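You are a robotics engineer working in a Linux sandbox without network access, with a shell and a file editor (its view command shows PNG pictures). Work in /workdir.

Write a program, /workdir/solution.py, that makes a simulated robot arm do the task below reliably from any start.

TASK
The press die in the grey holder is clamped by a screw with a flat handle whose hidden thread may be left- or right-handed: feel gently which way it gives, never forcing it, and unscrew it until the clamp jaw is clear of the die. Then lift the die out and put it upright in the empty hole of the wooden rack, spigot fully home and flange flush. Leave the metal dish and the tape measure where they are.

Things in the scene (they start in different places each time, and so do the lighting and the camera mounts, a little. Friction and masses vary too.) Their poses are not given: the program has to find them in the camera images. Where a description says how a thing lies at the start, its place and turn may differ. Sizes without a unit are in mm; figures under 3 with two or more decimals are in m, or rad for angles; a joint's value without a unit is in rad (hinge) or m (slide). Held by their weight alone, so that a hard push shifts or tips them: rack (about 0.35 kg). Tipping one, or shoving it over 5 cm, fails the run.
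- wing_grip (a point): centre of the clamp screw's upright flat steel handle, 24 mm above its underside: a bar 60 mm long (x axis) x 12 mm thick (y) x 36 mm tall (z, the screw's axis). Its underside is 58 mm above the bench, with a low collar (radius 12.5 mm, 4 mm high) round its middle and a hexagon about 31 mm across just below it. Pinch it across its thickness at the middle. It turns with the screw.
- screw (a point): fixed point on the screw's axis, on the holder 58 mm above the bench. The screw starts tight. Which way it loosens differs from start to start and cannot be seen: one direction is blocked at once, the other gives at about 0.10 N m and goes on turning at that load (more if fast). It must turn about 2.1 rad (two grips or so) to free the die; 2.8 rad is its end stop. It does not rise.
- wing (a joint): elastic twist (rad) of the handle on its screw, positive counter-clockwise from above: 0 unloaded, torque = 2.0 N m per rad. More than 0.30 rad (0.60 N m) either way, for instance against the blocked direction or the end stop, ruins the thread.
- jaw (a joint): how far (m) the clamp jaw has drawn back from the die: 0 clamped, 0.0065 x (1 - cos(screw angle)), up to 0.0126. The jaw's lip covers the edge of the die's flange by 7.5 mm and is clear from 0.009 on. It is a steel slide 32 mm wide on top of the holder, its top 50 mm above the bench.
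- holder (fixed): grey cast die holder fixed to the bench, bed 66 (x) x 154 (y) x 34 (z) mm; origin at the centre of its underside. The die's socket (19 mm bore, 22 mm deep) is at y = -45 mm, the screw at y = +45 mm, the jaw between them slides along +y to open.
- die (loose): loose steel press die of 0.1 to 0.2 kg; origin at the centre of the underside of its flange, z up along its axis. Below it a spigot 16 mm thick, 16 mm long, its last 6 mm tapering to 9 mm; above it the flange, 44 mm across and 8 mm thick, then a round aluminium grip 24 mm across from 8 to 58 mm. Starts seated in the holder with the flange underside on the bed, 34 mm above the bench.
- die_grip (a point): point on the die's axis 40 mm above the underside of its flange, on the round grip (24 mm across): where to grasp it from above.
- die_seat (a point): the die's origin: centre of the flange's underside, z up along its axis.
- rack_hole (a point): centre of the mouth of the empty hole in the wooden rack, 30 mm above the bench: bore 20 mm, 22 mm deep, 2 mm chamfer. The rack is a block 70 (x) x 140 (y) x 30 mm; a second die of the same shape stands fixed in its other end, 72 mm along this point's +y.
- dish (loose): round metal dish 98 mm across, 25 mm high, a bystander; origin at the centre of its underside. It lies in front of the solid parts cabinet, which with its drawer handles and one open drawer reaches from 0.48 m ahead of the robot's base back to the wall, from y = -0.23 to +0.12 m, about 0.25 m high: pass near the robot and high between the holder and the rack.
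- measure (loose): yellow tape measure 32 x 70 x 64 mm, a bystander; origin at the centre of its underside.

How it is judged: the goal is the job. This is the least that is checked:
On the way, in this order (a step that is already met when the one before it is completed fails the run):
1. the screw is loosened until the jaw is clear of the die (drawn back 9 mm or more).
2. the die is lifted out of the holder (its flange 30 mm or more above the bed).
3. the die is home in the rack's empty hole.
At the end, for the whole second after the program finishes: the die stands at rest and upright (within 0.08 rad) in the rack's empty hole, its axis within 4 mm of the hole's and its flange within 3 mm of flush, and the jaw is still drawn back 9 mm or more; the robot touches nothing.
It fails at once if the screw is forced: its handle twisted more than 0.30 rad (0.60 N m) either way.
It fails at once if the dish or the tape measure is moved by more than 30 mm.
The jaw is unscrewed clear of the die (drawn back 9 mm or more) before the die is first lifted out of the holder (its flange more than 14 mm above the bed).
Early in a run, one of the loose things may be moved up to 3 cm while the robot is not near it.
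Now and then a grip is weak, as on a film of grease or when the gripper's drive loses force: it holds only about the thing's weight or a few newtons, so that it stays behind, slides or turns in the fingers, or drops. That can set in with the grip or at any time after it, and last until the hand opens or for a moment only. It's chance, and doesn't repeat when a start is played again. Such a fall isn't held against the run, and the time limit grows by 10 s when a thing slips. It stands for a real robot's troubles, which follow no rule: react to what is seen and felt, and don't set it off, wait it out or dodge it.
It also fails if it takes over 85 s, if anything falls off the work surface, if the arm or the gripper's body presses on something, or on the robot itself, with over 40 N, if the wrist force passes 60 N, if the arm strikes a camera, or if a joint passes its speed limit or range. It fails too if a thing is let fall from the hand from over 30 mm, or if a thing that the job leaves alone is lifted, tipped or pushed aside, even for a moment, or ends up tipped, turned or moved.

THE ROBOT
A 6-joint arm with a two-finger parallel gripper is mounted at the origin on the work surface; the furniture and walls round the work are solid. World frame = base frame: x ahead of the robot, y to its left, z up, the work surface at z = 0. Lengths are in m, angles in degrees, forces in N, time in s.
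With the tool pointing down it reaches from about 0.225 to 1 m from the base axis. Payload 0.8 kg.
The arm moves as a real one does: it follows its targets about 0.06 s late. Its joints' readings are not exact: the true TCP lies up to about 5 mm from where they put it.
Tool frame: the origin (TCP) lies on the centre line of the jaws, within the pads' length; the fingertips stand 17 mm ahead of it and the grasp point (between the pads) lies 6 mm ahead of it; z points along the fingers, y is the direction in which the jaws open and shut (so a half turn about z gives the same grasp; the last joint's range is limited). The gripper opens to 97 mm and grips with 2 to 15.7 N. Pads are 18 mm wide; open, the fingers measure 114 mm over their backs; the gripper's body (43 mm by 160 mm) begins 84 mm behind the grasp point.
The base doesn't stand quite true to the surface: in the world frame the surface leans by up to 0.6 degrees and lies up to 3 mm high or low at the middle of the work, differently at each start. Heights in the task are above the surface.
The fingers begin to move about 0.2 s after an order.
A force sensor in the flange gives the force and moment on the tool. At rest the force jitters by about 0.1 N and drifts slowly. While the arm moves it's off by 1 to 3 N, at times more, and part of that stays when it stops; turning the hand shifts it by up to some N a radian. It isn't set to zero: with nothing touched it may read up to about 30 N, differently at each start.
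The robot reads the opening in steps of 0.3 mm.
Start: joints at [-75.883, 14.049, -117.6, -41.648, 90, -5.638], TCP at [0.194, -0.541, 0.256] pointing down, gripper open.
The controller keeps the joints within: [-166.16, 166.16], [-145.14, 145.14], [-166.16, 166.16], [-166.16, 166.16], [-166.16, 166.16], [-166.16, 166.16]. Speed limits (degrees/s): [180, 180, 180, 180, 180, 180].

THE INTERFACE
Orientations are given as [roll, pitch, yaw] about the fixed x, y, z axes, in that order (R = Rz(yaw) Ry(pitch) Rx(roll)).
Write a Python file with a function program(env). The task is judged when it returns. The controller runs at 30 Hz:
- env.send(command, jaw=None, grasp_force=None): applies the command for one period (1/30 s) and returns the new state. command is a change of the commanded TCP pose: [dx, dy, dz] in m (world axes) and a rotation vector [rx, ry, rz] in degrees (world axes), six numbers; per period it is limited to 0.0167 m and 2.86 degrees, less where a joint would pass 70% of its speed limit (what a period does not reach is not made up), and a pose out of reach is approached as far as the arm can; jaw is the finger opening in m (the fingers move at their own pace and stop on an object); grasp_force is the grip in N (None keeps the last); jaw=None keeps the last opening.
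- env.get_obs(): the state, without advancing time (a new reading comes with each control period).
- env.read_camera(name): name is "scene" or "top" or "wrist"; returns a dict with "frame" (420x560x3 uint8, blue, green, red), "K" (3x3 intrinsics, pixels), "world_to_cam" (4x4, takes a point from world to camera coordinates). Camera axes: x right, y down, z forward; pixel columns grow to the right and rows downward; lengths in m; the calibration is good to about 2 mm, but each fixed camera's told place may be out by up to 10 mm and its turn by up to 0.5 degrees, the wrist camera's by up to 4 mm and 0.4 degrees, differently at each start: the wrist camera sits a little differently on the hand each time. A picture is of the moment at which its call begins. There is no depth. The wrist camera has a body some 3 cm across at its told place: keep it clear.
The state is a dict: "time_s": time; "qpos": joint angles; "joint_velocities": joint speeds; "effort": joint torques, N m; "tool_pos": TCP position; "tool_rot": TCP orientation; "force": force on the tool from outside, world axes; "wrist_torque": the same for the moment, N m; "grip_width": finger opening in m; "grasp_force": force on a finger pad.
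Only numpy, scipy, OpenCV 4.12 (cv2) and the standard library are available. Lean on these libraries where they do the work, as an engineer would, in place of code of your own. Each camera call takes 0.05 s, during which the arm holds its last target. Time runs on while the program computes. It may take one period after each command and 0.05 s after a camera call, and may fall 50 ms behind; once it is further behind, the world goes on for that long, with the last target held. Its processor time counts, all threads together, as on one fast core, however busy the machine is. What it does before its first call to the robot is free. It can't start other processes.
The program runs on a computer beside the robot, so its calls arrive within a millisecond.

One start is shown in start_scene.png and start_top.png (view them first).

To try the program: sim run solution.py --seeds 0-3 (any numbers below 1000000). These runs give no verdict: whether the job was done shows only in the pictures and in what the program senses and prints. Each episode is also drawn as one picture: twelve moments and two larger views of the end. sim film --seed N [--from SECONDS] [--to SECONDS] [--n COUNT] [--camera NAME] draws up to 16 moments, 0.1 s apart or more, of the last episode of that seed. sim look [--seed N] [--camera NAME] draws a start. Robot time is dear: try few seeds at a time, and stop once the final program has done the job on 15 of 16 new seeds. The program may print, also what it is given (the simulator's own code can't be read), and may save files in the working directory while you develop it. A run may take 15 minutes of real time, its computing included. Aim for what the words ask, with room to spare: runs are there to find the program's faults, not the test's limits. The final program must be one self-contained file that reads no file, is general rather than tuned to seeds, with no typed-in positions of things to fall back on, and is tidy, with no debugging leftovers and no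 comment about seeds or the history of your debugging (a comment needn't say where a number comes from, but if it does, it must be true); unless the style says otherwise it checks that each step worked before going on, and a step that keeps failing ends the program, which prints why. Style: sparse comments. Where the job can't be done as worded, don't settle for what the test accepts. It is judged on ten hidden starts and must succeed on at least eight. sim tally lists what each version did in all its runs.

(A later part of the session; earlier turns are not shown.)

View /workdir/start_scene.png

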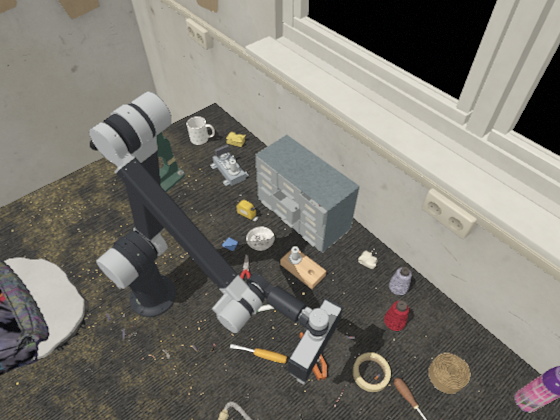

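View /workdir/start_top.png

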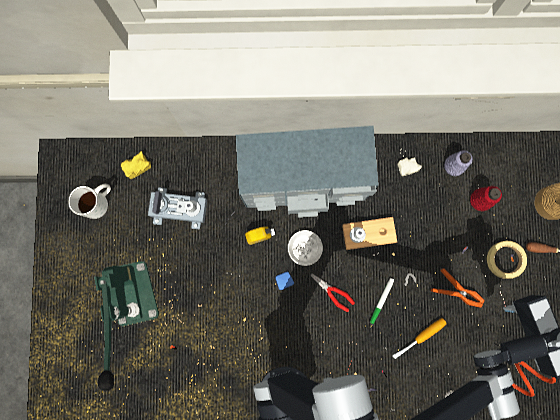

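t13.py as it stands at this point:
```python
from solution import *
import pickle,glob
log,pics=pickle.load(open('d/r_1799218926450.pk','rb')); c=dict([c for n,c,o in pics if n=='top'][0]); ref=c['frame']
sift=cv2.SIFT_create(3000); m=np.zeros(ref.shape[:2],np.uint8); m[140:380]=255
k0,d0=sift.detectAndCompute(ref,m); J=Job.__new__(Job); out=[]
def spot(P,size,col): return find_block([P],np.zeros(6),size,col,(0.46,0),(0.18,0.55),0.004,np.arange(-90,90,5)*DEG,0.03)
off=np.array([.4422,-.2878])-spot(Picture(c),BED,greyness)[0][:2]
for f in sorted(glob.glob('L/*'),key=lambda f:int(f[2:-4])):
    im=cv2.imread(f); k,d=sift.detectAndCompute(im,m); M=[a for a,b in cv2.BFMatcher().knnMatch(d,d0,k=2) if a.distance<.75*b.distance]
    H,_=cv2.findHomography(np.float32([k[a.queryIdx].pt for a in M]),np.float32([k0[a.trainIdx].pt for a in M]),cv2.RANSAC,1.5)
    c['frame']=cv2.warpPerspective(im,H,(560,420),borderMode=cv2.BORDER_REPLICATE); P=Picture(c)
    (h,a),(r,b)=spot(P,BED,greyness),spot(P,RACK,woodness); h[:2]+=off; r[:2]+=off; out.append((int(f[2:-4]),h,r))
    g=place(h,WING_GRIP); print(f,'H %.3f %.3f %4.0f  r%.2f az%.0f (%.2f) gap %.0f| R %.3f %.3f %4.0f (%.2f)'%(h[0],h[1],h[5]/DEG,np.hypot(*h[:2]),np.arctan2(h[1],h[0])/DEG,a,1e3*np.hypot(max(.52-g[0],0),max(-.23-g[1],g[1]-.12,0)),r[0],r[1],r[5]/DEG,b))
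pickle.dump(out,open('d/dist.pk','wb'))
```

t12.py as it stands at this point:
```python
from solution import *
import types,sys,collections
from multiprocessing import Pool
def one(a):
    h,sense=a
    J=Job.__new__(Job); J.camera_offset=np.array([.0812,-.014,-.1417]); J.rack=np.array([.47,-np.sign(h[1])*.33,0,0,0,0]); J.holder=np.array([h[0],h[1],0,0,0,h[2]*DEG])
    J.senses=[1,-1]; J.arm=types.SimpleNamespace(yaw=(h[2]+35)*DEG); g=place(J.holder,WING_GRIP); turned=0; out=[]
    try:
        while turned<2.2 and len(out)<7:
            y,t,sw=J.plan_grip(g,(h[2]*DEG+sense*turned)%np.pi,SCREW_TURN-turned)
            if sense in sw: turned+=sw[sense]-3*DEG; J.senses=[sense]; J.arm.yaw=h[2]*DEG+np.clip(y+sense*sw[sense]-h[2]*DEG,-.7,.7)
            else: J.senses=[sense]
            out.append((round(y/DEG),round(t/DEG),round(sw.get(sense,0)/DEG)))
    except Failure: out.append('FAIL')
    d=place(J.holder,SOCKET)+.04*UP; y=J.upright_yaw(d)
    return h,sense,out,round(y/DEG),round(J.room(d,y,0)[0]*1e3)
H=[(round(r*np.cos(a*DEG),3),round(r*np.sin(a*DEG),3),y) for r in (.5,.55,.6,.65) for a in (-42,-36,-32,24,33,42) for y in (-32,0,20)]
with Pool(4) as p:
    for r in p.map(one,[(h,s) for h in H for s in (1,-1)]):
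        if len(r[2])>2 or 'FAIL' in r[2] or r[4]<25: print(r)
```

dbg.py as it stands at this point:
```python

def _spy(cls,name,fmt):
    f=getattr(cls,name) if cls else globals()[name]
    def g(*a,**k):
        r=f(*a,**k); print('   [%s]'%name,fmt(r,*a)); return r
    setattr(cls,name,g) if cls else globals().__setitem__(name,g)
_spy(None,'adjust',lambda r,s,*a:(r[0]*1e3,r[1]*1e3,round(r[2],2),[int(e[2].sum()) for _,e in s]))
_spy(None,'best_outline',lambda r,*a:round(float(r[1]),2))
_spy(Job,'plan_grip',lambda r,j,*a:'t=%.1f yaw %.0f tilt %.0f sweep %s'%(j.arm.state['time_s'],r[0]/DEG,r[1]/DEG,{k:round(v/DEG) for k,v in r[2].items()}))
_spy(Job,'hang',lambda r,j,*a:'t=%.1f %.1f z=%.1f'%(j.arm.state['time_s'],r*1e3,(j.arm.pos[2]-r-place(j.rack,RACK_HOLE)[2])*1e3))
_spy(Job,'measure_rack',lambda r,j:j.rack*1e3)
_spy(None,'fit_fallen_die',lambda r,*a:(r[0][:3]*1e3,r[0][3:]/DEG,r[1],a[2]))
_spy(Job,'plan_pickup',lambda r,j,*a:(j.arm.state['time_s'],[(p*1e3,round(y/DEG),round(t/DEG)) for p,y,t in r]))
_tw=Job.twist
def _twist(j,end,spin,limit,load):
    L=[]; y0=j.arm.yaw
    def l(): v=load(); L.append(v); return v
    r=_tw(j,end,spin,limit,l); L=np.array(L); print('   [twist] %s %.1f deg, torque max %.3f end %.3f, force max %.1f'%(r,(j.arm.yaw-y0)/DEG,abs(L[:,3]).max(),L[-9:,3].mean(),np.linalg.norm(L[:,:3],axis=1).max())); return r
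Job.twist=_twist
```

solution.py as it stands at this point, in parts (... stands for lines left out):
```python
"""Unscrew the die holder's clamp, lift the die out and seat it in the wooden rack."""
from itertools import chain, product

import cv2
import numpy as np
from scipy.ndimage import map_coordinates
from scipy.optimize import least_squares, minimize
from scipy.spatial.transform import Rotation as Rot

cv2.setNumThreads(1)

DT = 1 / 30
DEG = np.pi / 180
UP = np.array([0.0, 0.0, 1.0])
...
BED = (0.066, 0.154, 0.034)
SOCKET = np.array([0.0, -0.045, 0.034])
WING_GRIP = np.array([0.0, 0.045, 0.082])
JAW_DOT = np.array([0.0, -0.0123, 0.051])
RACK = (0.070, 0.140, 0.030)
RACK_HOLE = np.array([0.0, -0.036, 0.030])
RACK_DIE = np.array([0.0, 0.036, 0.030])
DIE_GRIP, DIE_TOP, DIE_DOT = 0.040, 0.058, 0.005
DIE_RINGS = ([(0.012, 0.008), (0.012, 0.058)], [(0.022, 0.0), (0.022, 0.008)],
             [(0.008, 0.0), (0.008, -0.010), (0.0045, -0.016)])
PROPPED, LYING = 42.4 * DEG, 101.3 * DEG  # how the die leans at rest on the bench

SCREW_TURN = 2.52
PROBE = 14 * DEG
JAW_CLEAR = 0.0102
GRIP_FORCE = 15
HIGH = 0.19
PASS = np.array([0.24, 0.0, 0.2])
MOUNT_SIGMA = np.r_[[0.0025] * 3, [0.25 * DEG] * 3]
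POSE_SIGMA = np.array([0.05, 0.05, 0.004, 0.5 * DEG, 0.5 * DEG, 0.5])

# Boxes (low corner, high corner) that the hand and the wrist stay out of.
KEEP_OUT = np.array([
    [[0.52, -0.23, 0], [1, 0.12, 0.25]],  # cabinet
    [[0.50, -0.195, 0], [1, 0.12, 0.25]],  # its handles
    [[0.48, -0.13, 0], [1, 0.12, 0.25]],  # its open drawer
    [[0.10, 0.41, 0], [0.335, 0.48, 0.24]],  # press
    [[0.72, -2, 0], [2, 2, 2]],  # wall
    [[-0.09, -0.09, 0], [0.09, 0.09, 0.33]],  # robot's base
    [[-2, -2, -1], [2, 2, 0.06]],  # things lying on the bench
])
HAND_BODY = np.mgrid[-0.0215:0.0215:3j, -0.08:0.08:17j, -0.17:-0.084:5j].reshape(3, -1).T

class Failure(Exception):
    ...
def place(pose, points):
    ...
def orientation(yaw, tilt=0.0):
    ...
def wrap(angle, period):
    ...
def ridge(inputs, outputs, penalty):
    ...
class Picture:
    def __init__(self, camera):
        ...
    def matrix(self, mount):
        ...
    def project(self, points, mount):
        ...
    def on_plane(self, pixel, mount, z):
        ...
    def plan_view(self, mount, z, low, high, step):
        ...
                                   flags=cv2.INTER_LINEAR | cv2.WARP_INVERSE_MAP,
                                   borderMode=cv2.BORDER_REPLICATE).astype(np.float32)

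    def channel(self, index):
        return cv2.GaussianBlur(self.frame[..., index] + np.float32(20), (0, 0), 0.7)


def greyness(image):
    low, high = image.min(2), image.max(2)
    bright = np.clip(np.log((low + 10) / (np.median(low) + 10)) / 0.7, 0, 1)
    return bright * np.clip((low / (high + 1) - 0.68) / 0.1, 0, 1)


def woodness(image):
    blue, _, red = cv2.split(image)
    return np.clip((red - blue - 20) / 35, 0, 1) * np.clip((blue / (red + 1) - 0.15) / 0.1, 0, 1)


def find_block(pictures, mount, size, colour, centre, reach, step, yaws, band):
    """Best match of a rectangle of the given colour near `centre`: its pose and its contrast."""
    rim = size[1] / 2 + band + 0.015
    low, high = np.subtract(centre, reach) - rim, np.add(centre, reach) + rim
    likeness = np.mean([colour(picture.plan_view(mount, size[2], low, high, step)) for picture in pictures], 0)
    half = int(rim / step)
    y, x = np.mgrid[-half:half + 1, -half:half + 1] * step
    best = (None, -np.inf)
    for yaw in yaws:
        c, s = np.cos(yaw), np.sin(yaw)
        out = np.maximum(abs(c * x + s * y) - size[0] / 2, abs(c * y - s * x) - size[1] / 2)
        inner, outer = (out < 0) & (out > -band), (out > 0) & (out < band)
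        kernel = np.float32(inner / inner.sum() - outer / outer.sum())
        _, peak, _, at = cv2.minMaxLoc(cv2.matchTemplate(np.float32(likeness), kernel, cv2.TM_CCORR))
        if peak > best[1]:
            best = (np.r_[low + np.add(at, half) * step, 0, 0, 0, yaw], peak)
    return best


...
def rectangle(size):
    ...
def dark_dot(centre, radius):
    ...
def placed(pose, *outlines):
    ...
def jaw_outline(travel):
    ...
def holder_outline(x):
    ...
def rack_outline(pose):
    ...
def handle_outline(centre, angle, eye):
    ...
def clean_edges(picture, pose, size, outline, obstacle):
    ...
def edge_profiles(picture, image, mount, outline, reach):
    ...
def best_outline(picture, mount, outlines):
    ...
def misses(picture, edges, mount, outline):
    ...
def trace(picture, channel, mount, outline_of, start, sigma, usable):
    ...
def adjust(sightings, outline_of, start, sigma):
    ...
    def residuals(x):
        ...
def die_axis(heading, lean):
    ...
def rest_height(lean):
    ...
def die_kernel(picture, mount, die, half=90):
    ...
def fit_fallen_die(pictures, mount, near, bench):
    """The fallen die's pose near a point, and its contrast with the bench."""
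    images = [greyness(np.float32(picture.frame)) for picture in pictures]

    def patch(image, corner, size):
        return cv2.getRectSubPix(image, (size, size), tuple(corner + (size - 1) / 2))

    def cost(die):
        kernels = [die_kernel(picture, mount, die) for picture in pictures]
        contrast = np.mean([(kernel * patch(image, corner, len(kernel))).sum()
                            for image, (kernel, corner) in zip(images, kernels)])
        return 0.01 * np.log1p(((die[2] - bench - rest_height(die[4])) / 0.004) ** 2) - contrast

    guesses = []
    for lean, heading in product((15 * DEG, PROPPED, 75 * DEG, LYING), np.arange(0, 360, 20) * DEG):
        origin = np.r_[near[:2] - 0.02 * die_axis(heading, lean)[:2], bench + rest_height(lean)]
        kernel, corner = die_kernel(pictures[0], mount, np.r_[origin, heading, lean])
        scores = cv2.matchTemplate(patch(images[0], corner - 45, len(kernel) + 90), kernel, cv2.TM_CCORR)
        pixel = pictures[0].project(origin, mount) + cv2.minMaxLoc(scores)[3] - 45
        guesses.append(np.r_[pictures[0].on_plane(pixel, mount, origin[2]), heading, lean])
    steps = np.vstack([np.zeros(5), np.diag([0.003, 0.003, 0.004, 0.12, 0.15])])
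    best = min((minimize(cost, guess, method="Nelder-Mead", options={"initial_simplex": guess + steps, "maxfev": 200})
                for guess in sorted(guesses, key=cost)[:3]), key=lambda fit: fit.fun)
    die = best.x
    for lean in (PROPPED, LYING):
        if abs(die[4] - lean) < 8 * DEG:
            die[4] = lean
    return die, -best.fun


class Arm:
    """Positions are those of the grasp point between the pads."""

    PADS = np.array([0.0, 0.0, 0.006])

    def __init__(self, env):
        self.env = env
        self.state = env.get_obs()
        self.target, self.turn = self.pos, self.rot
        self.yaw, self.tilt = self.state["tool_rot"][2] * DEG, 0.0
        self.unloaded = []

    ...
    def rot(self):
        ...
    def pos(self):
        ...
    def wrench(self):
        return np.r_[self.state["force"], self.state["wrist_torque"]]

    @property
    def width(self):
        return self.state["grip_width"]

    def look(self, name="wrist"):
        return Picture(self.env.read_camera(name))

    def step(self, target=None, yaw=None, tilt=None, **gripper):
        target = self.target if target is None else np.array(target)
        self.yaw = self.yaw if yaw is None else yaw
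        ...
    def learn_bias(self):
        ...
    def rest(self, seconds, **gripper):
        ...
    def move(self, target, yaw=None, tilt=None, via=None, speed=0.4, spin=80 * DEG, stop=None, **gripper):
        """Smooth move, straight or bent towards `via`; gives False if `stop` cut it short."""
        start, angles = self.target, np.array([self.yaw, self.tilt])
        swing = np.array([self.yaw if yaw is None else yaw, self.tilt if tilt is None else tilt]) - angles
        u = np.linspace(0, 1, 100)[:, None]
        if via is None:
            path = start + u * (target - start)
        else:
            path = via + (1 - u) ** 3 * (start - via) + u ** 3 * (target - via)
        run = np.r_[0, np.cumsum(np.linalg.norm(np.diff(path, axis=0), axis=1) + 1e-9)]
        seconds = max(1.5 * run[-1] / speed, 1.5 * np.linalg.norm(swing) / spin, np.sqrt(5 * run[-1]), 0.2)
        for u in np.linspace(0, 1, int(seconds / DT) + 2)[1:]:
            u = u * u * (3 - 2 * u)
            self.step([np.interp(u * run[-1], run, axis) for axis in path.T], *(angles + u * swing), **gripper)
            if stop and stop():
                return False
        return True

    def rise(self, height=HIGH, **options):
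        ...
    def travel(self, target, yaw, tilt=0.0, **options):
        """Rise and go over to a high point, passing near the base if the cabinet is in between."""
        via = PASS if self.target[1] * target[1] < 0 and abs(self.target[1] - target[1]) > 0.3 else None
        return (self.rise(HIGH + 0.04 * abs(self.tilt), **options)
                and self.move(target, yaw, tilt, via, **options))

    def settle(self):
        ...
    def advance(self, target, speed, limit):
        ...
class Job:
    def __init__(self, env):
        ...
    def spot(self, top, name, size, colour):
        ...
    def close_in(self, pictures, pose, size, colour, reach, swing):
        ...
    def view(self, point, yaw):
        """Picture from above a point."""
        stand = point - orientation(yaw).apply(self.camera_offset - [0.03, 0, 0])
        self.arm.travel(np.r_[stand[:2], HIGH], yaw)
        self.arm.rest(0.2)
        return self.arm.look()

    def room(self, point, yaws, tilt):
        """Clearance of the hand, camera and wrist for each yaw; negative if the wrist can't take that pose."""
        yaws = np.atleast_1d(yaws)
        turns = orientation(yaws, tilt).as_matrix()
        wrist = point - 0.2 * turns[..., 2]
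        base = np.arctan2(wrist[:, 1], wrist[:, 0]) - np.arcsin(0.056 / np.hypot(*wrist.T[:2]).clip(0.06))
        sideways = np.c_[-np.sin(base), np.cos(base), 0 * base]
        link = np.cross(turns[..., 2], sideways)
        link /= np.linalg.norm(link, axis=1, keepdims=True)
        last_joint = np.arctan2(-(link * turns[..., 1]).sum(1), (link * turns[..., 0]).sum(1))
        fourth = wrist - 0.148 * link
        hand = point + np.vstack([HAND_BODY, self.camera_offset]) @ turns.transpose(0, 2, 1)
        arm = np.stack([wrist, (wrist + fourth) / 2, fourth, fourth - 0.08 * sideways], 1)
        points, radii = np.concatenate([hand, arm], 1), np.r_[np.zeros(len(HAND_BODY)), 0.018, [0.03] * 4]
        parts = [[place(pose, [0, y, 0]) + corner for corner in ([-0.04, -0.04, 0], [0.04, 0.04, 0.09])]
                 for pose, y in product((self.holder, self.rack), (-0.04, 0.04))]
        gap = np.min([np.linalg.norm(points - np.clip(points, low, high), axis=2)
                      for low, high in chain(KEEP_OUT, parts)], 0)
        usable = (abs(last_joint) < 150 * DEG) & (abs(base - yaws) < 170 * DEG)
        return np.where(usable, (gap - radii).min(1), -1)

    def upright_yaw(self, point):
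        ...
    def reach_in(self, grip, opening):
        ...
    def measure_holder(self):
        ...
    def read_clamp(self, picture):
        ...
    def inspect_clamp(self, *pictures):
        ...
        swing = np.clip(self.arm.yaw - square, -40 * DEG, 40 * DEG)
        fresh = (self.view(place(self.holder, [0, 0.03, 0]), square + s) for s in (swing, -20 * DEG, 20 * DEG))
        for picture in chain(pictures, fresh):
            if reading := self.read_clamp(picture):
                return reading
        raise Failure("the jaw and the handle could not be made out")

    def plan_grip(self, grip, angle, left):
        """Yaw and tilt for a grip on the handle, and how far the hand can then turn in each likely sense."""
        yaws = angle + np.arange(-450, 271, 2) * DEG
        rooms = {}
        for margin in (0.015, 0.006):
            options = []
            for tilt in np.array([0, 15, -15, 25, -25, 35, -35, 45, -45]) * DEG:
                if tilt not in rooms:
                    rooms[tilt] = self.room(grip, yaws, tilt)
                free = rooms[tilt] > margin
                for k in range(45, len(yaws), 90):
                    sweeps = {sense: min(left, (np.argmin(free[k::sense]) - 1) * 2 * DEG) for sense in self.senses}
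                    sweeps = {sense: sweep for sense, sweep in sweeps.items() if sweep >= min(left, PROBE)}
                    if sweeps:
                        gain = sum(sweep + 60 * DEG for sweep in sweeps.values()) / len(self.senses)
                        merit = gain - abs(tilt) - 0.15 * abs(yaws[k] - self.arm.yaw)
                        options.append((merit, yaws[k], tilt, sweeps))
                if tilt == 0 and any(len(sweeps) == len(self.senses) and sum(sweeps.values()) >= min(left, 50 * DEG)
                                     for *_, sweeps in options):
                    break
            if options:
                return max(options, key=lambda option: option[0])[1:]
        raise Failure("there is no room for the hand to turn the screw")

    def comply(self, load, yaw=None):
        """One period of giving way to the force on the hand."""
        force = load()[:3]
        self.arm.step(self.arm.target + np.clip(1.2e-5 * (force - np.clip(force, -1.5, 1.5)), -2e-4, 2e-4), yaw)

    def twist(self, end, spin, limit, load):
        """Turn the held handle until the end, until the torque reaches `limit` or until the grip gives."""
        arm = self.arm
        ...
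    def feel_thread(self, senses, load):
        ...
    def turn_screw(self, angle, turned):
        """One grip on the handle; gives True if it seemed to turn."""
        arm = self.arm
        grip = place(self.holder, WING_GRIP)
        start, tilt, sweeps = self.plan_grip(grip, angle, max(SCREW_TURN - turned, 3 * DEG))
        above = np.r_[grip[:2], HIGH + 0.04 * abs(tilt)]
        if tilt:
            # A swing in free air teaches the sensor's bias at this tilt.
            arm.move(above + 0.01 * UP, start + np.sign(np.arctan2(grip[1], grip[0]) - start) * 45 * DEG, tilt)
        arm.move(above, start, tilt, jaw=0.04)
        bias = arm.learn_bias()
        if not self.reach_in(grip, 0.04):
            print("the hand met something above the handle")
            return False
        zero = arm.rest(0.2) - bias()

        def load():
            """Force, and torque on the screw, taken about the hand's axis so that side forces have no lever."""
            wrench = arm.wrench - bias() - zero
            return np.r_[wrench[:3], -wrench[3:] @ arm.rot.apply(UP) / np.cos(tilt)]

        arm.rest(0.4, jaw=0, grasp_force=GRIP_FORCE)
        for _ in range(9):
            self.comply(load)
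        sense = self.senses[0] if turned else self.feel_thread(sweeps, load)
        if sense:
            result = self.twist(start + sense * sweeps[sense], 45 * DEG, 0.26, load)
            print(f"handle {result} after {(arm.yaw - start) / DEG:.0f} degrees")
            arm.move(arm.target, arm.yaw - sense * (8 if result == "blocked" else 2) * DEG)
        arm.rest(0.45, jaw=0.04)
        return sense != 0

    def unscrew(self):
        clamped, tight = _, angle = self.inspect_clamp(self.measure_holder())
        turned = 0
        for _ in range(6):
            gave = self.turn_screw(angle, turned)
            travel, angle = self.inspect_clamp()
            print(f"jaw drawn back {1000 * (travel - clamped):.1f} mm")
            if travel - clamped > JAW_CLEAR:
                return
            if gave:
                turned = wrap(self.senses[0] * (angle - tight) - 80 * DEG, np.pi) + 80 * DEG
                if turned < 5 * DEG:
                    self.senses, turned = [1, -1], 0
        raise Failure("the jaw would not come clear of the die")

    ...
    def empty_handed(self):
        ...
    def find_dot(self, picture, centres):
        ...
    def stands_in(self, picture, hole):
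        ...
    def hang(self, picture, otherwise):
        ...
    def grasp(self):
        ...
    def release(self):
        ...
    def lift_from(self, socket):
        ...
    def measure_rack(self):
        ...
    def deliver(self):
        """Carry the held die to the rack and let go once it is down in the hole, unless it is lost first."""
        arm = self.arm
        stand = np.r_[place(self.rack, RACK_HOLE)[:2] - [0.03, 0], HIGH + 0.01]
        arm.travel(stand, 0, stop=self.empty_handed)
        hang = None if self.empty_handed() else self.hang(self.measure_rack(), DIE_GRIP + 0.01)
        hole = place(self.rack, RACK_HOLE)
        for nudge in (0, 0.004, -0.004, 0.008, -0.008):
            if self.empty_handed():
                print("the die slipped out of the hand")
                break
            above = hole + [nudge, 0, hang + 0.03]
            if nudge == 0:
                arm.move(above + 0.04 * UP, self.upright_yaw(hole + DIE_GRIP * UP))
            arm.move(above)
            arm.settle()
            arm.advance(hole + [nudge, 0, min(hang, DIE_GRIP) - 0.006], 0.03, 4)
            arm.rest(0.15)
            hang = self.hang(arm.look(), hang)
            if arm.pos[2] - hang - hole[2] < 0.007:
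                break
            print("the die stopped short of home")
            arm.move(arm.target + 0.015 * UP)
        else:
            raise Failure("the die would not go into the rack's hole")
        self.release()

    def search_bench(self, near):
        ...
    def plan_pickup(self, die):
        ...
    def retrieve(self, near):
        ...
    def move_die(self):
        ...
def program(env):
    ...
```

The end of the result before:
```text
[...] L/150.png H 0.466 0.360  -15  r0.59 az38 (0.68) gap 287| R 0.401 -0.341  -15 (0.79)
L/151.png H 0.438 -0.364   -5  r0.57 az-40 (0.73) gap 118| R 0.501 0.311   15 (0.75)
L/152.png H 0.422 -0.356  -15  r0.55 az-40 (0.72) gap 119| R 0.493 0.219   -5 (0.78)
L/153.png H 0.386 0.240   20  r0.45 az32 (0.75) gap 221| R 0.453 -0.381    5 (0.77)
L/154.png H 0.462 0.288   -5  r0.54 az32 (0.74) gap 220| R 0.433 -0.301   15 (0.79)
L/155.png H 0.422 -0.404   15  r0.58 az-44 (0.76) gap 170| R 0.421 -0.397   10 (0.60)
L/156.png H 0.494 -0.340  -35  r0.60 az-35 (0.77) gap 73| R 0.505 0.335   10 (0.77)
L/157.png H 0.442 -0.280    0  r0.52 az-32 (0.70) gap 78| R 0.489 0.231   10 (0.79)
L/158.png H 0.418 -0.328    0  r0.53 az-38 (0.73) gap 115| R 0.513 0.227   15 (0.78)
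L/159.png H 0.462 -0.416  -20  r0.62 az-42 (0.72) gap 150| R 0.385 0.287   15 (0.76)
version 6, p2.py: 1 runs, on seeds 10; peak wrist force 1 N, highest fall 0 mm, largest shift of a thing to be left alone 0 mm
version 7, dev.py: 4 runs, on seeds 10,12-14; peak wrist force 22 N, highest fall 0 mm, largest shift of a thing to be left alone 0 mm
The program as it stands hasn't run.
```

```bash
cd /workdir; python3 -c "
import cv2,numpy as np
from solution import *
o=[]
for s in (155,116,102):
    im=cv2.imread(f'L/{s}.png')[130:330]; f=np.float32(im)
    o.append(np.hstack([im]+[cv2.cvtColor(np.uint8(255*g(f)),cv2.COLOR_GRAY2BGR) for g in (greyness,woodness)]))
cv2.imwrite('m.png',np.vstack(o))"
```

View /workdir/m.png

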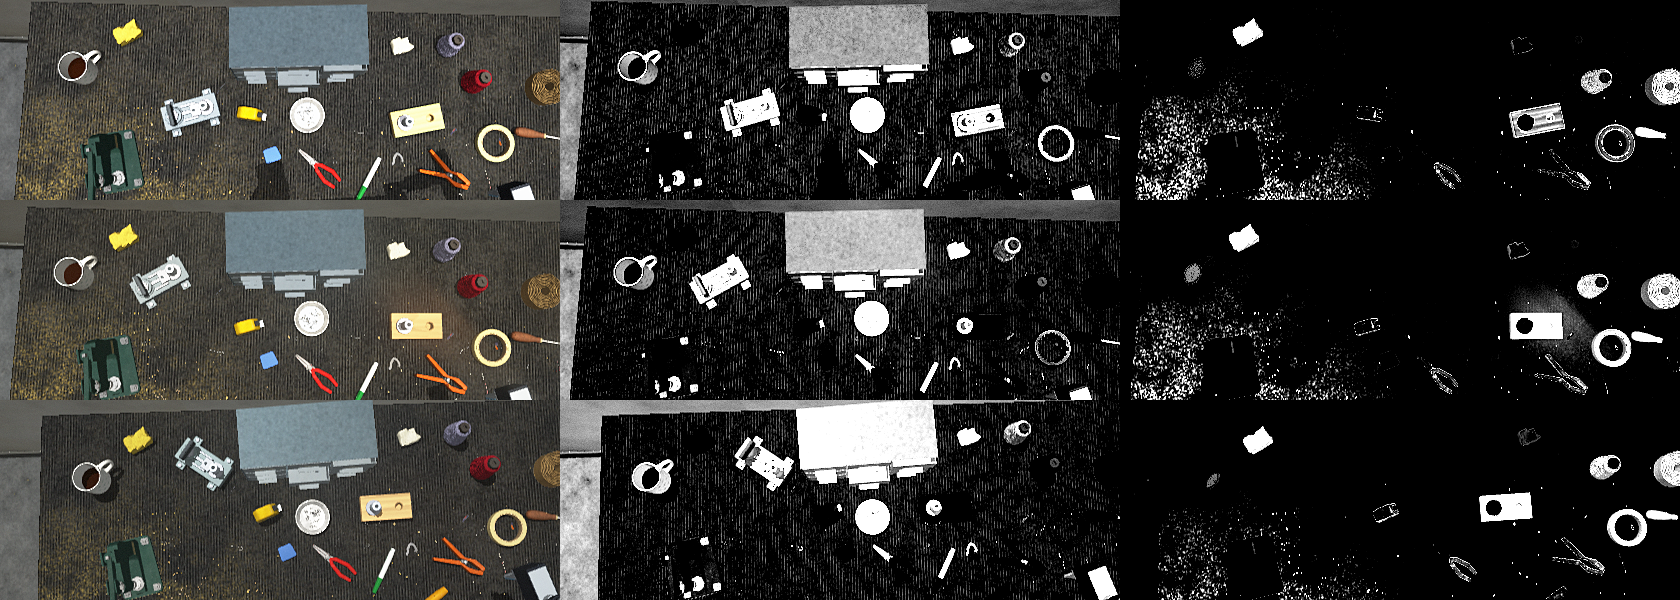

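```bash
cd /workdir; cat > e2.py <<'E'
exec(open('ed.py').read())
between("def greyness","def find_block",'''def woodness(image):
    blue, green, red = cv2.split(image)
    return np.clip((np.minimum(green, red) - blue - 15) / 20, 0, 1) * np.clip((blue / (red + 1) - 0.15) / 0.1, 0, 1)


def greyness(image):
    low, high = image.min(2), image.max(2)
    bright = np.clip(np.log((low + 10) / (np.median(low) + 10)) / 0.7, 0, 1)
    return bright * np.clip((low / (high + 1) - 0.68) / 0.1, 0, 1) * (1 - woodness(image))


''')
rep("[[0.48, -0.13, 0], [1, 0.12, 0.25]]","[[0.48, -0.13, 0], [1, 0.02, 0.25]]")
rep("PASS = np.array([0.24, 0.0, 0.2])\n","PASS = np.array([[0.25, -0.13, 0.2], [0.25, 0.13, 0.2]])  # pulls the way past the cabinet towards the base\n")
rep('''        u = np.linspace(0, 1, 100)[:, None]
        if via is None:
            path = start + u * (target - start)
        else:
            path = via + (1 - u) ** 3 * (start - via) + u ** 3 * (target - via)
''','''        path = BPoly(np.array([start, *via, target])[:, None], [0, 1])(np.linspace(0, 1, 100))
''')
rep("via=None","via=()")
rep("from scipy.ndimage","from scipy.interpolate import BPoly\nfrom scipy.ndimage")
rep("via = PASS if self.target[1] * target[1] < 0 and abs(self.target[1] - target[1]) > 0.3 else None","crossing = self.target[1] * target[1] < 0 and abs(self.target[1] - target[1]) > 0.3\n        via = PASS[::int(np.sign(target[1]))] if crossing else ()")
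rep("bent towards `via`","bent towards the points `via`")
rep('''            above = hole + [nudge, 0, hang + 0.03]
            if nudge == 0:
                arm.move(above + 0.04 * UP, self.upright_yaw(hole + DIE_GRIP * UP))
            arm.move(above)
''','''            if nudge == 0:
                arm.move(np.r_[hole[:2], HIGH], self.upright_yaw(hole + DIE_GRIP * UP))
            arm.move(hole + [nudge, 0, hang + 0.03], speed=0.2)
''')
open('solution.py','w').write(s)
E
python3 e2.py; OMP_NUM_THREADS=1 python3 t13.py > dist.txt; grep 155 dist.txt; grep -o '(0\.[0-9]*)' dist.txt | sort | head -4 | tr '\n' ' '
cat > t14.py <<'E'
exec(open('t12.py').read().split('H=[')[0])
import pickle
D=pickle.load(open('d/dist.pk','rb'))
with Pool(4) as p:
    A=[((round(float(h[0]),3),round(float(h[1]),3),round(h[5]/DEG)),s) for _,h,r in D for s in (1,-1)]
    for i,r in enumerate(p.map(one,A)):
        if len(r[2])>2 or 'FAIL' in r[2] or r[4]<20 or r[2][0][1]: print(D[i//2][0],r)
J=Job.__new__(Job); J.camera_offset=np.array([.0812,-.014,-.1417])
for s,J.holder,J.rack in D:
    d=place(J.rack,RACK_HOLE)+.04*UP; y=J.upright_yaw(d); m=J.room(d,y,0)[0]
    if y or m<.03: print('rack',s,d.round(3),round(y/DEG),round(m*1e3))
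E
OMP_NUM_THREADS=1 python3 t14.py
```

```text
L/155.png H 0.422 0.228   20  r0.48 az28 (0.74) gap 188| R 0.421 -0.397   10 (0.78)
(0.62) (0.67) (0.68) (0.69) 13 ((0.47, -0.336, -30), 1, [(-30, -45, 0), (-30, 35, 130)], 0, 68)
13 ((0.47, -0.336, -30), -1, [(-30, -45, 144)], 0, 68)
14 ((0.442, -0.288, 0), 1, [(0, 25, 98), (-85, -35, 14), (-74, -45, 16), (-61, 45, 25)], 0, 61)
14 ((0.442, -0.288, 0), -1, [(0, 25, 42), (-39, 45, 16), 'FAIL'], 0, 61)
101 ((0.458, -0.32, 25), 1, [(-155, 0, 74), (-84, -15, 24), (-63, -35, 16), (-50, 15, 39)], 0, 55)
101 ((0.458, -0.32, 25), -1, [(-155, 0, 32), (-4, 15, 52), (-53, -25, 66)], 0, 55)
102 ((0.574, 0.232, -35), 1, [(-35, 15, 92), (54, -15, 55)], 80, 36)
102 ((0.574, 0.232, -35), -1, [(-35, 15, 92), (56, 15, 55)], 80, 36)
115 ((0.43, -0.336, 0), 1, [(0, 15, 104), (-79, 0, 43)], 0, 68)
115 ((0.43, -0.336, 0), -1, [(0, 15, 84), (-81, 0, 63)], 0, 68)
118 ((0.454, -0.304, 15), 1, [(-165, 0, 70), (-98, -25, 30), (-71, -45, 18), (-56, 45, 35)], 0, 50)
118 ((0.454, -0.304, 15), -1, [(-165, 0, 20), (-2, 15, 30), (-29, 35, 20), (-46, -45, 83)], 0, 50)
123 ((0.462, -0.34, -25), 1, [(-25, 25, 130)], 0, 68)
123 ((0.462, -0.34, -25), -1, [(-25, 25, 0), (-25, -45, 144)], 0, 68)
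134 ((0.458, -0.344, -10), 1, [(-10, 15, 116), (-77, -15, 30)], 0, 68)
134 ((0.458, -0.344, -10), -1, [(-10, 15, 20), (-27, -45, 127)], 0, 68)
140 ((0.586, 0.26, -30), 1, [(150, 0, 20), (-13, 35, 84), (68, 0, 46)], 50, 31)
142 ((0.454, -0.272, 25), 1, [(-155, 0, 40), (62, 25, 30), (-91, -45, 20), 'FAIL'], 10, 37)
142 ((0.454, -0.272, 25), -1, [(-155, 0, 28), (0, 25, 48), (-45, 35, 18), 'FAIL'], 10, 37)
144 ((0.418, -0.312, 0), 1, [(0, 15, 106), (-77, 0, 41)], 0, 68)
144 ((0.418, -0.312, 0), -1, [(0, 15, 78), (-75, 0, 69)], 0, 68)
147 ((0.43, -0.292, 20), -1, [(-160, 0, 26), (-3, 15, 74), (-74, 0, 50)], 0, 58)
148 ((0.426, -0.272, 0), 1, [(0, 15, 84), (81, 35, 20), (-82, -25, 14), 'FAIL'], 0, 56)
148 ((0.426, -0.272, 0), -1, [(0, 15, 48), (-45, 35, 14), 'FAIL'], 0, 56)
156 ((0.494, -0.34, -35), 1, [(-35, -25, 0), (-35, -35, 16), (-22, 45, 118)], 0, 68)
156 ((0.494, -0.34, -35), -1, [(-35, -25, 144)], 0, 68)
157 ((0.442, -0.28, 0), 1, [(0, 25, 94), (-89, -45, 20), 'FAIL'], 0, 58)
157 ((0.442, -0.28, 0), -1, [(0, 25, 42), (-39, 35, 18), 'FAIL'], 0, 58)
rack 14 [0.567 0.28  0.07 ] 0 26
rack 101 [0.538 0.199 0.07 ] 70 32
rack 103 [0.488 0.171 0.07 ] 90 26
rack 109 [0.473 0.171 0.07 ] 90 30
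rack 114 [0.461 0.175 0.07 ] -10 26
rack 115 [0.522 0.223 0.07 ] -40 31
rack 144 [0.555 0.188 0.07 ] 80 27
rack 152 [0.49  0.183 0.07 ] 90 37
rack 157 [0.495 0.196 0.07 ] 80 41
rack 158 [0.523 0.192 0.07 ] 80 37
```

```bash
cd /workdir; cat > t15.py <<'E'
from solution import *
import pickle
np.set_printoptions(precision=4,suppress=True)
log,pics=pickle.load(open('d/r_1799218203964.pk','rb'))
W=[Picture(c) for n,c,o in pics if n=='wrist'][4:]; m=np.array([-1.039,2.493,0.752,-1.512,-3.101,-0.554])/1e3
for n,u,zs in (('corner',(866,243),(.243,)),('drawer R',(833,309),(.235,.22)),('drawer L',(380,287),(.235,)),('handle R',(690,331),(.2,.18)),('handle L',(480,318),(.2,.18)),('open R',(378,336),(.16,.14)),('open handle',(180,347),(.12,.1))):
    print(n,[W[3].on_plane(np.array(u)/2.5,m,z) for z in zs])
print([W[5].on_plane(u,m,z) for u,z in (((428,149),.243),((441,160),.2),((441,160),.1))])
cv2.imwrite('m.png',cv2.resize(W[5].frame[60:240,330:560],None,fx=4,fy=4))
E
python3 t15.py
```

```text
corner [array([ 0.5387, -0.229 ,  0.243 ])]
drawer R [array([ 0.5259, -0.2262,  0.235 ]), array([ 0.5247, -0.2282,  0.22  ])]
drawer L [array([ 0.5189, -0.1408,  0.235 ])]
handle R [array([ 0.5141, -0.2   ,  0.2   ]), array([ 0.5118, -0.2001,  0.18  ])]
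handle L [array([ 0.5109, -0.1531,  0.2   ]), array([ 0.5083, -0.1492,  0.18  ])]
open R [array([ 0.4976, -0.1191,  0.16  ]), array([ 0.4944, -0.1134,  0.14  ])]
open handle [array([ 0.4802, -0.0486,  0.12  ]), array([ 0.4763, -0.0391,  0.1   ])]
[array([0.52  , 0.1109, 0.243 ]), array([0.5101, 0.086 , 0.2   ]), array([0.4968, 0.0449, 0.1   ])]
```

```bash
cd /workdir; cat > e3.py <<'E'
exec(open('ed.py').read())
between("    [[0.52, -0.23, 0]","    [[0.10, 0.41",'''    [[0.523, -0.23, 0], [1, 0.12, 0.25]],  # cabinet
    [[0.510, -0.203, 0], [1, 0.12, 0.25]],  # its drawer handles
    [[0.495, -0.13, 0], [1, 0.095, 0.25]],
    [[0.475, -0.12, 0], [1, 0.02, 0.17]],  # its open drawer
''')
rep('''    """Positions are those of the grasp point between the pads."""

    PADS = np.array([0.0, 0.0, 0.006])

''','''    """Positions are those of `point`, fixed in the hand: normally the grasp point between the pads."""

''')
rep("self.PADS","self.point",0)
rep("        self.state = env.get_obs()\n","        self.state = env.get_obs()\n        self.point = PADS\n")
rep("GRIP_FORCE = 15\n","GRIP_FORCE = 15\nPADS = np.array([0.0, 0.0, 0.006])\n")
rep('''    def look(self''','''    def steer_by(self, point):
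        self.target = self.target + self.turn.apply(point - self.point)
        self.point = point

    def look(self''')
rep("def room(self, point, yaws, tilt):","def room(self, point, yaws, tilt, offset=np.zeros(3)):")
rep("        wrist = point - 0.2 * turns[..., 2]\n","        point = point - turns @ offset\n        wrist = point - 0.2 * turns[..., 2]\n")
rep("hand = point + np.vstack","hand = point[:, None] + np.vstack")
between("    def plan_grip","    def comply",'''    def plan_grip(self, grip, angle, left):
        """A grip on the handle (yaw, tilt, screw's offset from the pads) and its turn in each likely sense.

        The hand leans, and then moves off the handle's middle, only where an upright one has no room.
        """
        yaws = angle + np.arange(-450, 271, 2) * DEG
        ways = [(0, 0)] + [(side * tilt * DEG, side * slide) for side in (1, -1)
                           for tilt, slide in ((15, 0), (25, 0), (25, 0.015), (35, 0.015), (45, 0.015))]
        options = []
        for tilt, slide in ways:
            offset = slide * np.array([np.cos(tilt), 0, np.sin(tilt)])
            room = self.room(grip, yaws, tilt, offset)
            for (margin, risk), k in product(((0.012, 0), (0.006, 35 * DEG)), range(45, len(yaws), 90)):
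                sweeps = {s: min(left, (np.argmin(room[k::s] > margin) - 1) * 2 * DEG) for s in self.senses}
                sweeps = {s: sweep for s, sweep in sweeps.items() if sweep >= min(left, PROBE)}
                if sweeps:
                    gain = sum(sweep + 60 * DEG for sweep in sweeps.values()) / len(self.senses)
                    merit = gain - risk - 0.8 * abs(tilt) - 10 * abs(slide) - 0.15 * abs(yaws[k] - self.arm.yaw)
                    ample = not risk and len(sweeps) == len(self.senses) and sum(sweeps.values()) >= min(left, 1.0)
                    options.append((ample, merit, yaws[k], tilt, offset, sweeps))
            if tilt == 0 and any(option[0] for option in options):
                return max(options, key=lambda option: option[:2])[2:]
        if not options:
            raise Failure("there is no room for the hand to turn the screw")
        return max(options, key=lambda option: option[1])[2:]

''')
rep("start, tilt, sweeps = self.plan_grip","start, tilt, offset, sweeps = self.plan_grip")
rep("        if tilt:\n","        arm.steer_by(PADS + offset)\n        if tilt:\n")
rep('''            return np.r_[wrench[:3], -wrench[3:] @ arm.rot.apply(UP) / np.cos(tilt)]''','''            moment = wrench[3:] - np.cross(arm.rot.apply(offset), wrench[:3])
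            return np.r_[wrench[:3], -moment @ arm.rot.apply(UP) / np.cos(tilt)]''')
rep("            gave = self.turn_screw(angle, turned)\n","            gave = self.turn_screw(angle, turned)\n            self.arm.steer_by(PADS)\n")
open('solution.py','w').write(s)
E
python3 e3.py; sed -i 's/y,t,sw=J.plan_grip/y,t,o,sw=J.plan_grip/; s/round(t\/DEG),round(sw/round(t\/DEG),int(o.any()),round(sw/' t12.py; sed -i "s/tilt %.0f sweep %s'%(j.arm.state\['time_s'\],r\[0\]\/DEG,r\[1\]\/DEG,{k:round(v\/DEG) for k,v in r\[2\]/tilt %.0f off %s sweep %s'%(j.arm.state['time_s'],r[0]\/DEG,r[1]\/DEG,r[2].any(),{k:round(v\/DEG) for k,v in r[3]/" dbg.py; OMP_NUM_THREADS=1 python3 t14.py | grep -v rack
```

```text
13 ((0.47, -0.336, -30), 1, [(-30, -25, 1, 0), (-30, 35, 1, 130)], 0, 68)
13 ((0.47, -0.336, -30), -1, [(-30, -25, 1, 144)], 0, 68)
14 ((0.442, -0.288, 0), 1, [(0, 25, 0, 102), (-81, -35, 1, 20), (-64, 25, 1, 28)], 0, 64)
14 ((0.442, -0.288, 0), -1, [(0, 25, 0, 54), (-51, -45, 1, 93)], 0, 64)
118 ((0.454, -0.304, 15), 1, [(-165, 0, 0, 72), (-96, -25, 0, 30), (-69, -35, 1, 20), (-52, 25, 0, 31)], 0, 52)
118 ((0.454, -0.304, 15), -1, [(-165, 0, 0, 20), (-2, 25, 0, 52), (-51, -35, 1, 78)], 0, 52)
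123 ((0.462, -0.34, -25), 1, [(-25, 25, 1, 128), (-80, 0, 0, 18)], 0, 68)
123 ((0.462, -0.34, -25), -1, [(-25, 25, 1, 14), (-36, -25, 0, 133)], 0, 68)
134 ((0.458, -0.344, -10), 1, [(-10, 15, 0, 116), (-77, -15, 0, 31)], 0, 68)
134 ((0.458, -0.344, -10), -1, [(-10, 15, 0, 24), (-31, -25, 1, 123)], 0, 68)
142 ((0.454, -0.272, 25), 1, [(-155, 0, 0, 42), (64, 25, 1, 40), (-79, -45, 1, 18), (-64, 25, 0, 53)], 10, 37)
142 ((0.454, -0.272, 25), -1, [(-155, 0, 0, 28), (0, 15, 0, 52), (-49, 25, 0, 20), (-66, -45, 1, 53)], 10, 37)
148 ((0.426, -0.272, 0), 1, [(0, 15, 0, 100), (-83, 15, 0, 47)], 0, 57)
148 ((0.426, -0.272, 0), -1, [(0, 15, 0, 64), (-61, -45, 1, 83)], 0, 57)
156 ((0.494, -0.34, -35), 1, [(-35, -35, 1, 16), (-22, 45, 1, 116), (-89, 0, 0, 18)], 0, 68)
156 ((0.494, -0.34, -35), -1, [(-35, -35, 1, 144)], 0, 68)
157 ((0.442, -0.28, 0), 1, [(0, 25, 0, 96), (-87, -35, 1, 22), 'FAIL'], 0, 61)
157 ((0.442, -0.28, 0), -1, [(0, 25, 0, 54), (-51, 25, 1, 16), (-64, -45, 1, 80)], 0, 61)
```

```bash
cd /workdir; sed -i 's/            for (margin, risk), k in product(((0.012, 0), (0.006, 35 \* DEG)), range(45, len(yaws), 90)):/            for (margin, risk), k in product(((0.012, 0), (0.006, 0.6), (0.003, 2)), range(45, len(yaws), 90)):/' solution.py;  OMP_NUM_THREADS=1 python3 t14.py | grep -E "^(157|142|14 |13 )"; cat solution.py dbg.py wrap.py > dev.py; sim run dev.py --seeds 13,14,142,144 | grep -v best_outline
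```

```text
13 ((0.47, -0.336, -30), 1, [(-30, -25, 1, 0), (-30, 35, 1, 130)], 0, 68)
13 ((0.47, -0.336, -30), -1, [(-30, -25, 1, 144)], 0, 68)
14 ((0.442, -0.288, 0), 1, [(0, 25, 0, 102), (-81, -35, 1, 20), (-64, 25, 1, 28)], 0, 64)
14 ((0.442, -0.288, 0), -1, [(0, 25, 0, 54), (-51, -45, 1, 93)], 0, 64)
142 ((0.454, -0.272, 25), 1, [(-155, 0, 0, 42), (64, 25, 1, 40), (-79, -45, 1, 18), (-64, 25, 0, 53)], 10, 37)
142 ((0.454, -0.272, 25), -1, [(-155, 0, 0, 28), (0, 15, 0, 52), (-49, 25, 0, 20), (-66, -45, 1, 53)], 10, 37)
157 ((0.442, -0.28, 0), 1, [(0, 25, 0, 96), (-87, -35, 1, 22), (-68, 25, 1, 32)], 0, 61)
157 ((0.442, -0.28, 0), -1, [(0, 25, 0, 54), (-51, 25, 1, 16), (-64, -45, 1, 80)], 0, 61)
seed 13: ran (48.81 s, 0.79 s of it while the program computed)
  peaks (forces smoothed over 0.04 s; joint_speed as a share of its limit): {'wrist_N': 31.53, 'joint_speed': 0.55}
  printed:
       [adjust] (array([2.699, 0.527, 0.16 , 1.362, 2.733, 0.143]), array([ 471.75 , -335.586,    3.742,   -0.848,    1.154, -531.841,   -0.199]), np.float64(0.19), [81, 103, 93])
       [plan_grip] t=4.1 yaw -30 tilt -25 off True sweep {-1: 144}
       [twist] blocked -11.0 deg, torque max 0.220 end 0.195, force max 11.0
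    trying the screw clockwise: blocked
    jaw drawn back 0.2 mm
       [plan_grip] t=13.4 yaw -32 tilt 45 off True sweep {1: 126}
       [twist] turned 14.0 deg, torque max 0.114 end -0.080, force max 11.6
    trying the screw anticlockwise: turned
       [twist] turned 112.0 deg, torque max 0.155 end 0.138, force max 27.2
    handle turned after 126 degrees
    jaw drawn back 9.6 mm
       [plan_grip] t=26.5 yaw -89 tilt 0 off False sweep {1: 23}
       [twist] turned 23.4 deg, torque max 0.120 end -0.103, force max 4.4
    handle turned after 23 degrees
    jaw drawn back 12.2 mm
       [hang] t=37.9 39.0 z=8.6
       [hang] t=38.8 39.0 z=31.3
       [measure_rack] [ 458.631  259.232    5.738    7.494    5.619 -281.307]
       [hang] t=42.4 38.5 z=127.2
       [hang] t=45.5 39.0 z=0.5
       [measure_rack] [ 458.438  259.343    5.767    8.077    2.048 -282.168]
    done: the die stands in the rack
    d/r_1799220007721.pk
seed 14: ran (47.83 s, 1.14 s of it while the program computed)
  peaks (forces smoothed over 0.04 s; joint_speed as a share of its limit): {'wrist_N': 24.2, 'joint_speed': 0.68}
  printed:
       [adjust] (array([ 2.383,  2.196,  0.617, -0.094, -3.002, -1.486]), array([ 442.2  , -287.837,    3.684,   -6.238,   -9.996,   15.612,   -0.173]), np.float64(0.2), [81, 105, 88])
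       [plan_grip] t=4.0 yaw 1 tilt 25 off False sweep {1: 100, -1: 56}
       [twist] turned 14.0 deg, torque max 0.070 end -0.055, force max 3.8
    trying the screw anticlockwise: turned
       [twist] turned 86.0 deg, torque max 0.204 end 0.184, force max 14.6
    handle turned after 100 degrees
    jaw drawn back 7.0 mm
       [plan_grip] t=16.3 yaw -82 tilt -35 off True sweep {1: 20}
       [twist] turned 20.0 deg, torque max 0.106 end -0.059, force max 25.7
    handle turned after 20 degrees
    jaw drawn back 9.2 mm
       [plan_grip] t=25.5 yaw -65 tilt 25 off True sweep {1: 30}
       [twist] turned 30.4 deg, torque max 0.114 end -0.086, force max 22.0
    handle turned after 30 degrees
    jaw drawn back 11.6 mm
       [hang] t=36.6 39.0 z=8.8
       [hang] t=37.4 39.0 z=31.7
       [measure_rack] [581.252 312.101   2.631   2.094  -6.13  146.188]
       [hang] t=41.2 39.0 z=129.7
       [hang] t=44.5 39.0 z=0.8
       [measure_rack] [581.151 311.803   2.562   2.847  -4.974 146.387]
    done: the die stands in the rack
    d/r_1799219998347.pk
seed 142: ran (52.98 s, 0.8 s of it while the program computed)
  peaks (forces smoothed over 0.04 s; joint_speed as a share of its limit): {'wrist_N': 28.51, 'joint_speed': 0.63}
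  printed:
       [adjust] (array([ 2.396,  2.546,  0.749, -2.63 , -2.351, -1.233]), array([ 456.195, -270.061,    0.231,    6.232,   -4.528,  449.676,   -0.22 ]), np.float64(0.2), [80, 106, 90])
       [plan_grip] t=4.0 yaw -154 tilt 0 off False sweep {1: 40, -1: 30}
       [twist] blocked 8.6 deg, torque max 0.207 end -0.198, force max 14.3
    trying the screw anticlockwise: blocked
       [twist] turned -14.0 deg, torque max 0.110 end 0.096, force max 13.3
    trying the screw clockwise: turned
       [twist] turned -16.0 deg, torque max 0.121 end 0.102, force max 14.0
    handle turned after -30 degrees
    jaw drawn back 0.6 mm
       [plan_grip] t=19.1 yaw -1 tilt 25 off False sweep {-1: 58}
       [twist] turned -58.0 deg, torque max 0.189 end 0.188, force max 17.6
    handle turned after -58 degrees
    jaw drawn back 5.2 mm
       [plan_grip] t=28.3 yaw -56 tilt -45 off True sweep {-1: 62}
       [twist] turned -62.4 deg, torque max 0.247 end 0.099, force max 30.5
    handle turned after -62 degrees
    jaw drawn back 11.2 mm
       [hang] t=42.2 39.5 z=4.4
       [hang] t=43.1 39.5 z=26.8
       [measure_rack] [ 446.161  348.404    5.479   16.055    6.953 -128.727]
       [hang] t=46.7 39.5 z=126.8
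       [hang] t=49.7 39.5 z=0.3
       [measure_rack] [ 445.987  348.727    5.491   17.09     8.209 -128.913]
    done: the die stands in the rack
    d/r_1799220019077.pk
seed 144: ran (39.43 s, 0.49 s of it while the program computed)
  peaks (forces smoothed over 0.04 s; joint_speed as a share of its limit): {'wrist_N': 14.16, 'joint_speed': 0.55}
  printed:
       [adjust] (array([-0.07 , -0.001,  0.025,  2.072,  1.852,  0.492]), array([ 416.777, -311.752,    0.018,    0.557,   -8.111,  -16.326,   -0.245]), np.float64(0.16), [82, 102, 92])
       [plan_grip] t=3.9 yaw -1 tilt 0 off False sweep {1: 110, -1: 144}
       [twist] turned 14.0 deg, torque max 0.113 end -0.103, force max 14.6
    trying the screw anticlockwise: turned
       [twist] turned 96.0 deg, torque max 0.132 end -0.083, force max 8.9
    handle turned after 110 degrees
    jaw drawn back 8.2 mm
       [plan_grip] t=14.8 yaw -74 tilt 0 off False sweep {1: 37}
       [twist] turned 37.4 deg, torque max 0.128 end -0.101, force max 13.4
    handle turned after 37 degrees
    jaw drawn back 11.8 mm
       [hang] t=26.4 39.5 z=4.3
       [hang] t=27.2 39.5 z=27.0
       [measure_rack] [568.844 210.728   2.689   9.238  -6.33  208.539]
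       [hang] t=30.7 39.5 z=129.4
       [hang] t=35.0 40.5 z=-0.6
       [measure_rack] [568.701 210.271   2.419   9.16   -4.263 208.211]
    done: the die stands in the rack
    d/r_1799219979497.pk
seed 13 drawn, picture: /workdir/pics/film_25_13.png
seed 14 drawn, picture: /workdir/pics/film_25_14.png
seed 142 drawn, picture: /workdir/pics/film_25_142.png
seed 144 drawn, picture: /workdir/pics/film_25_144.png
4 run
```

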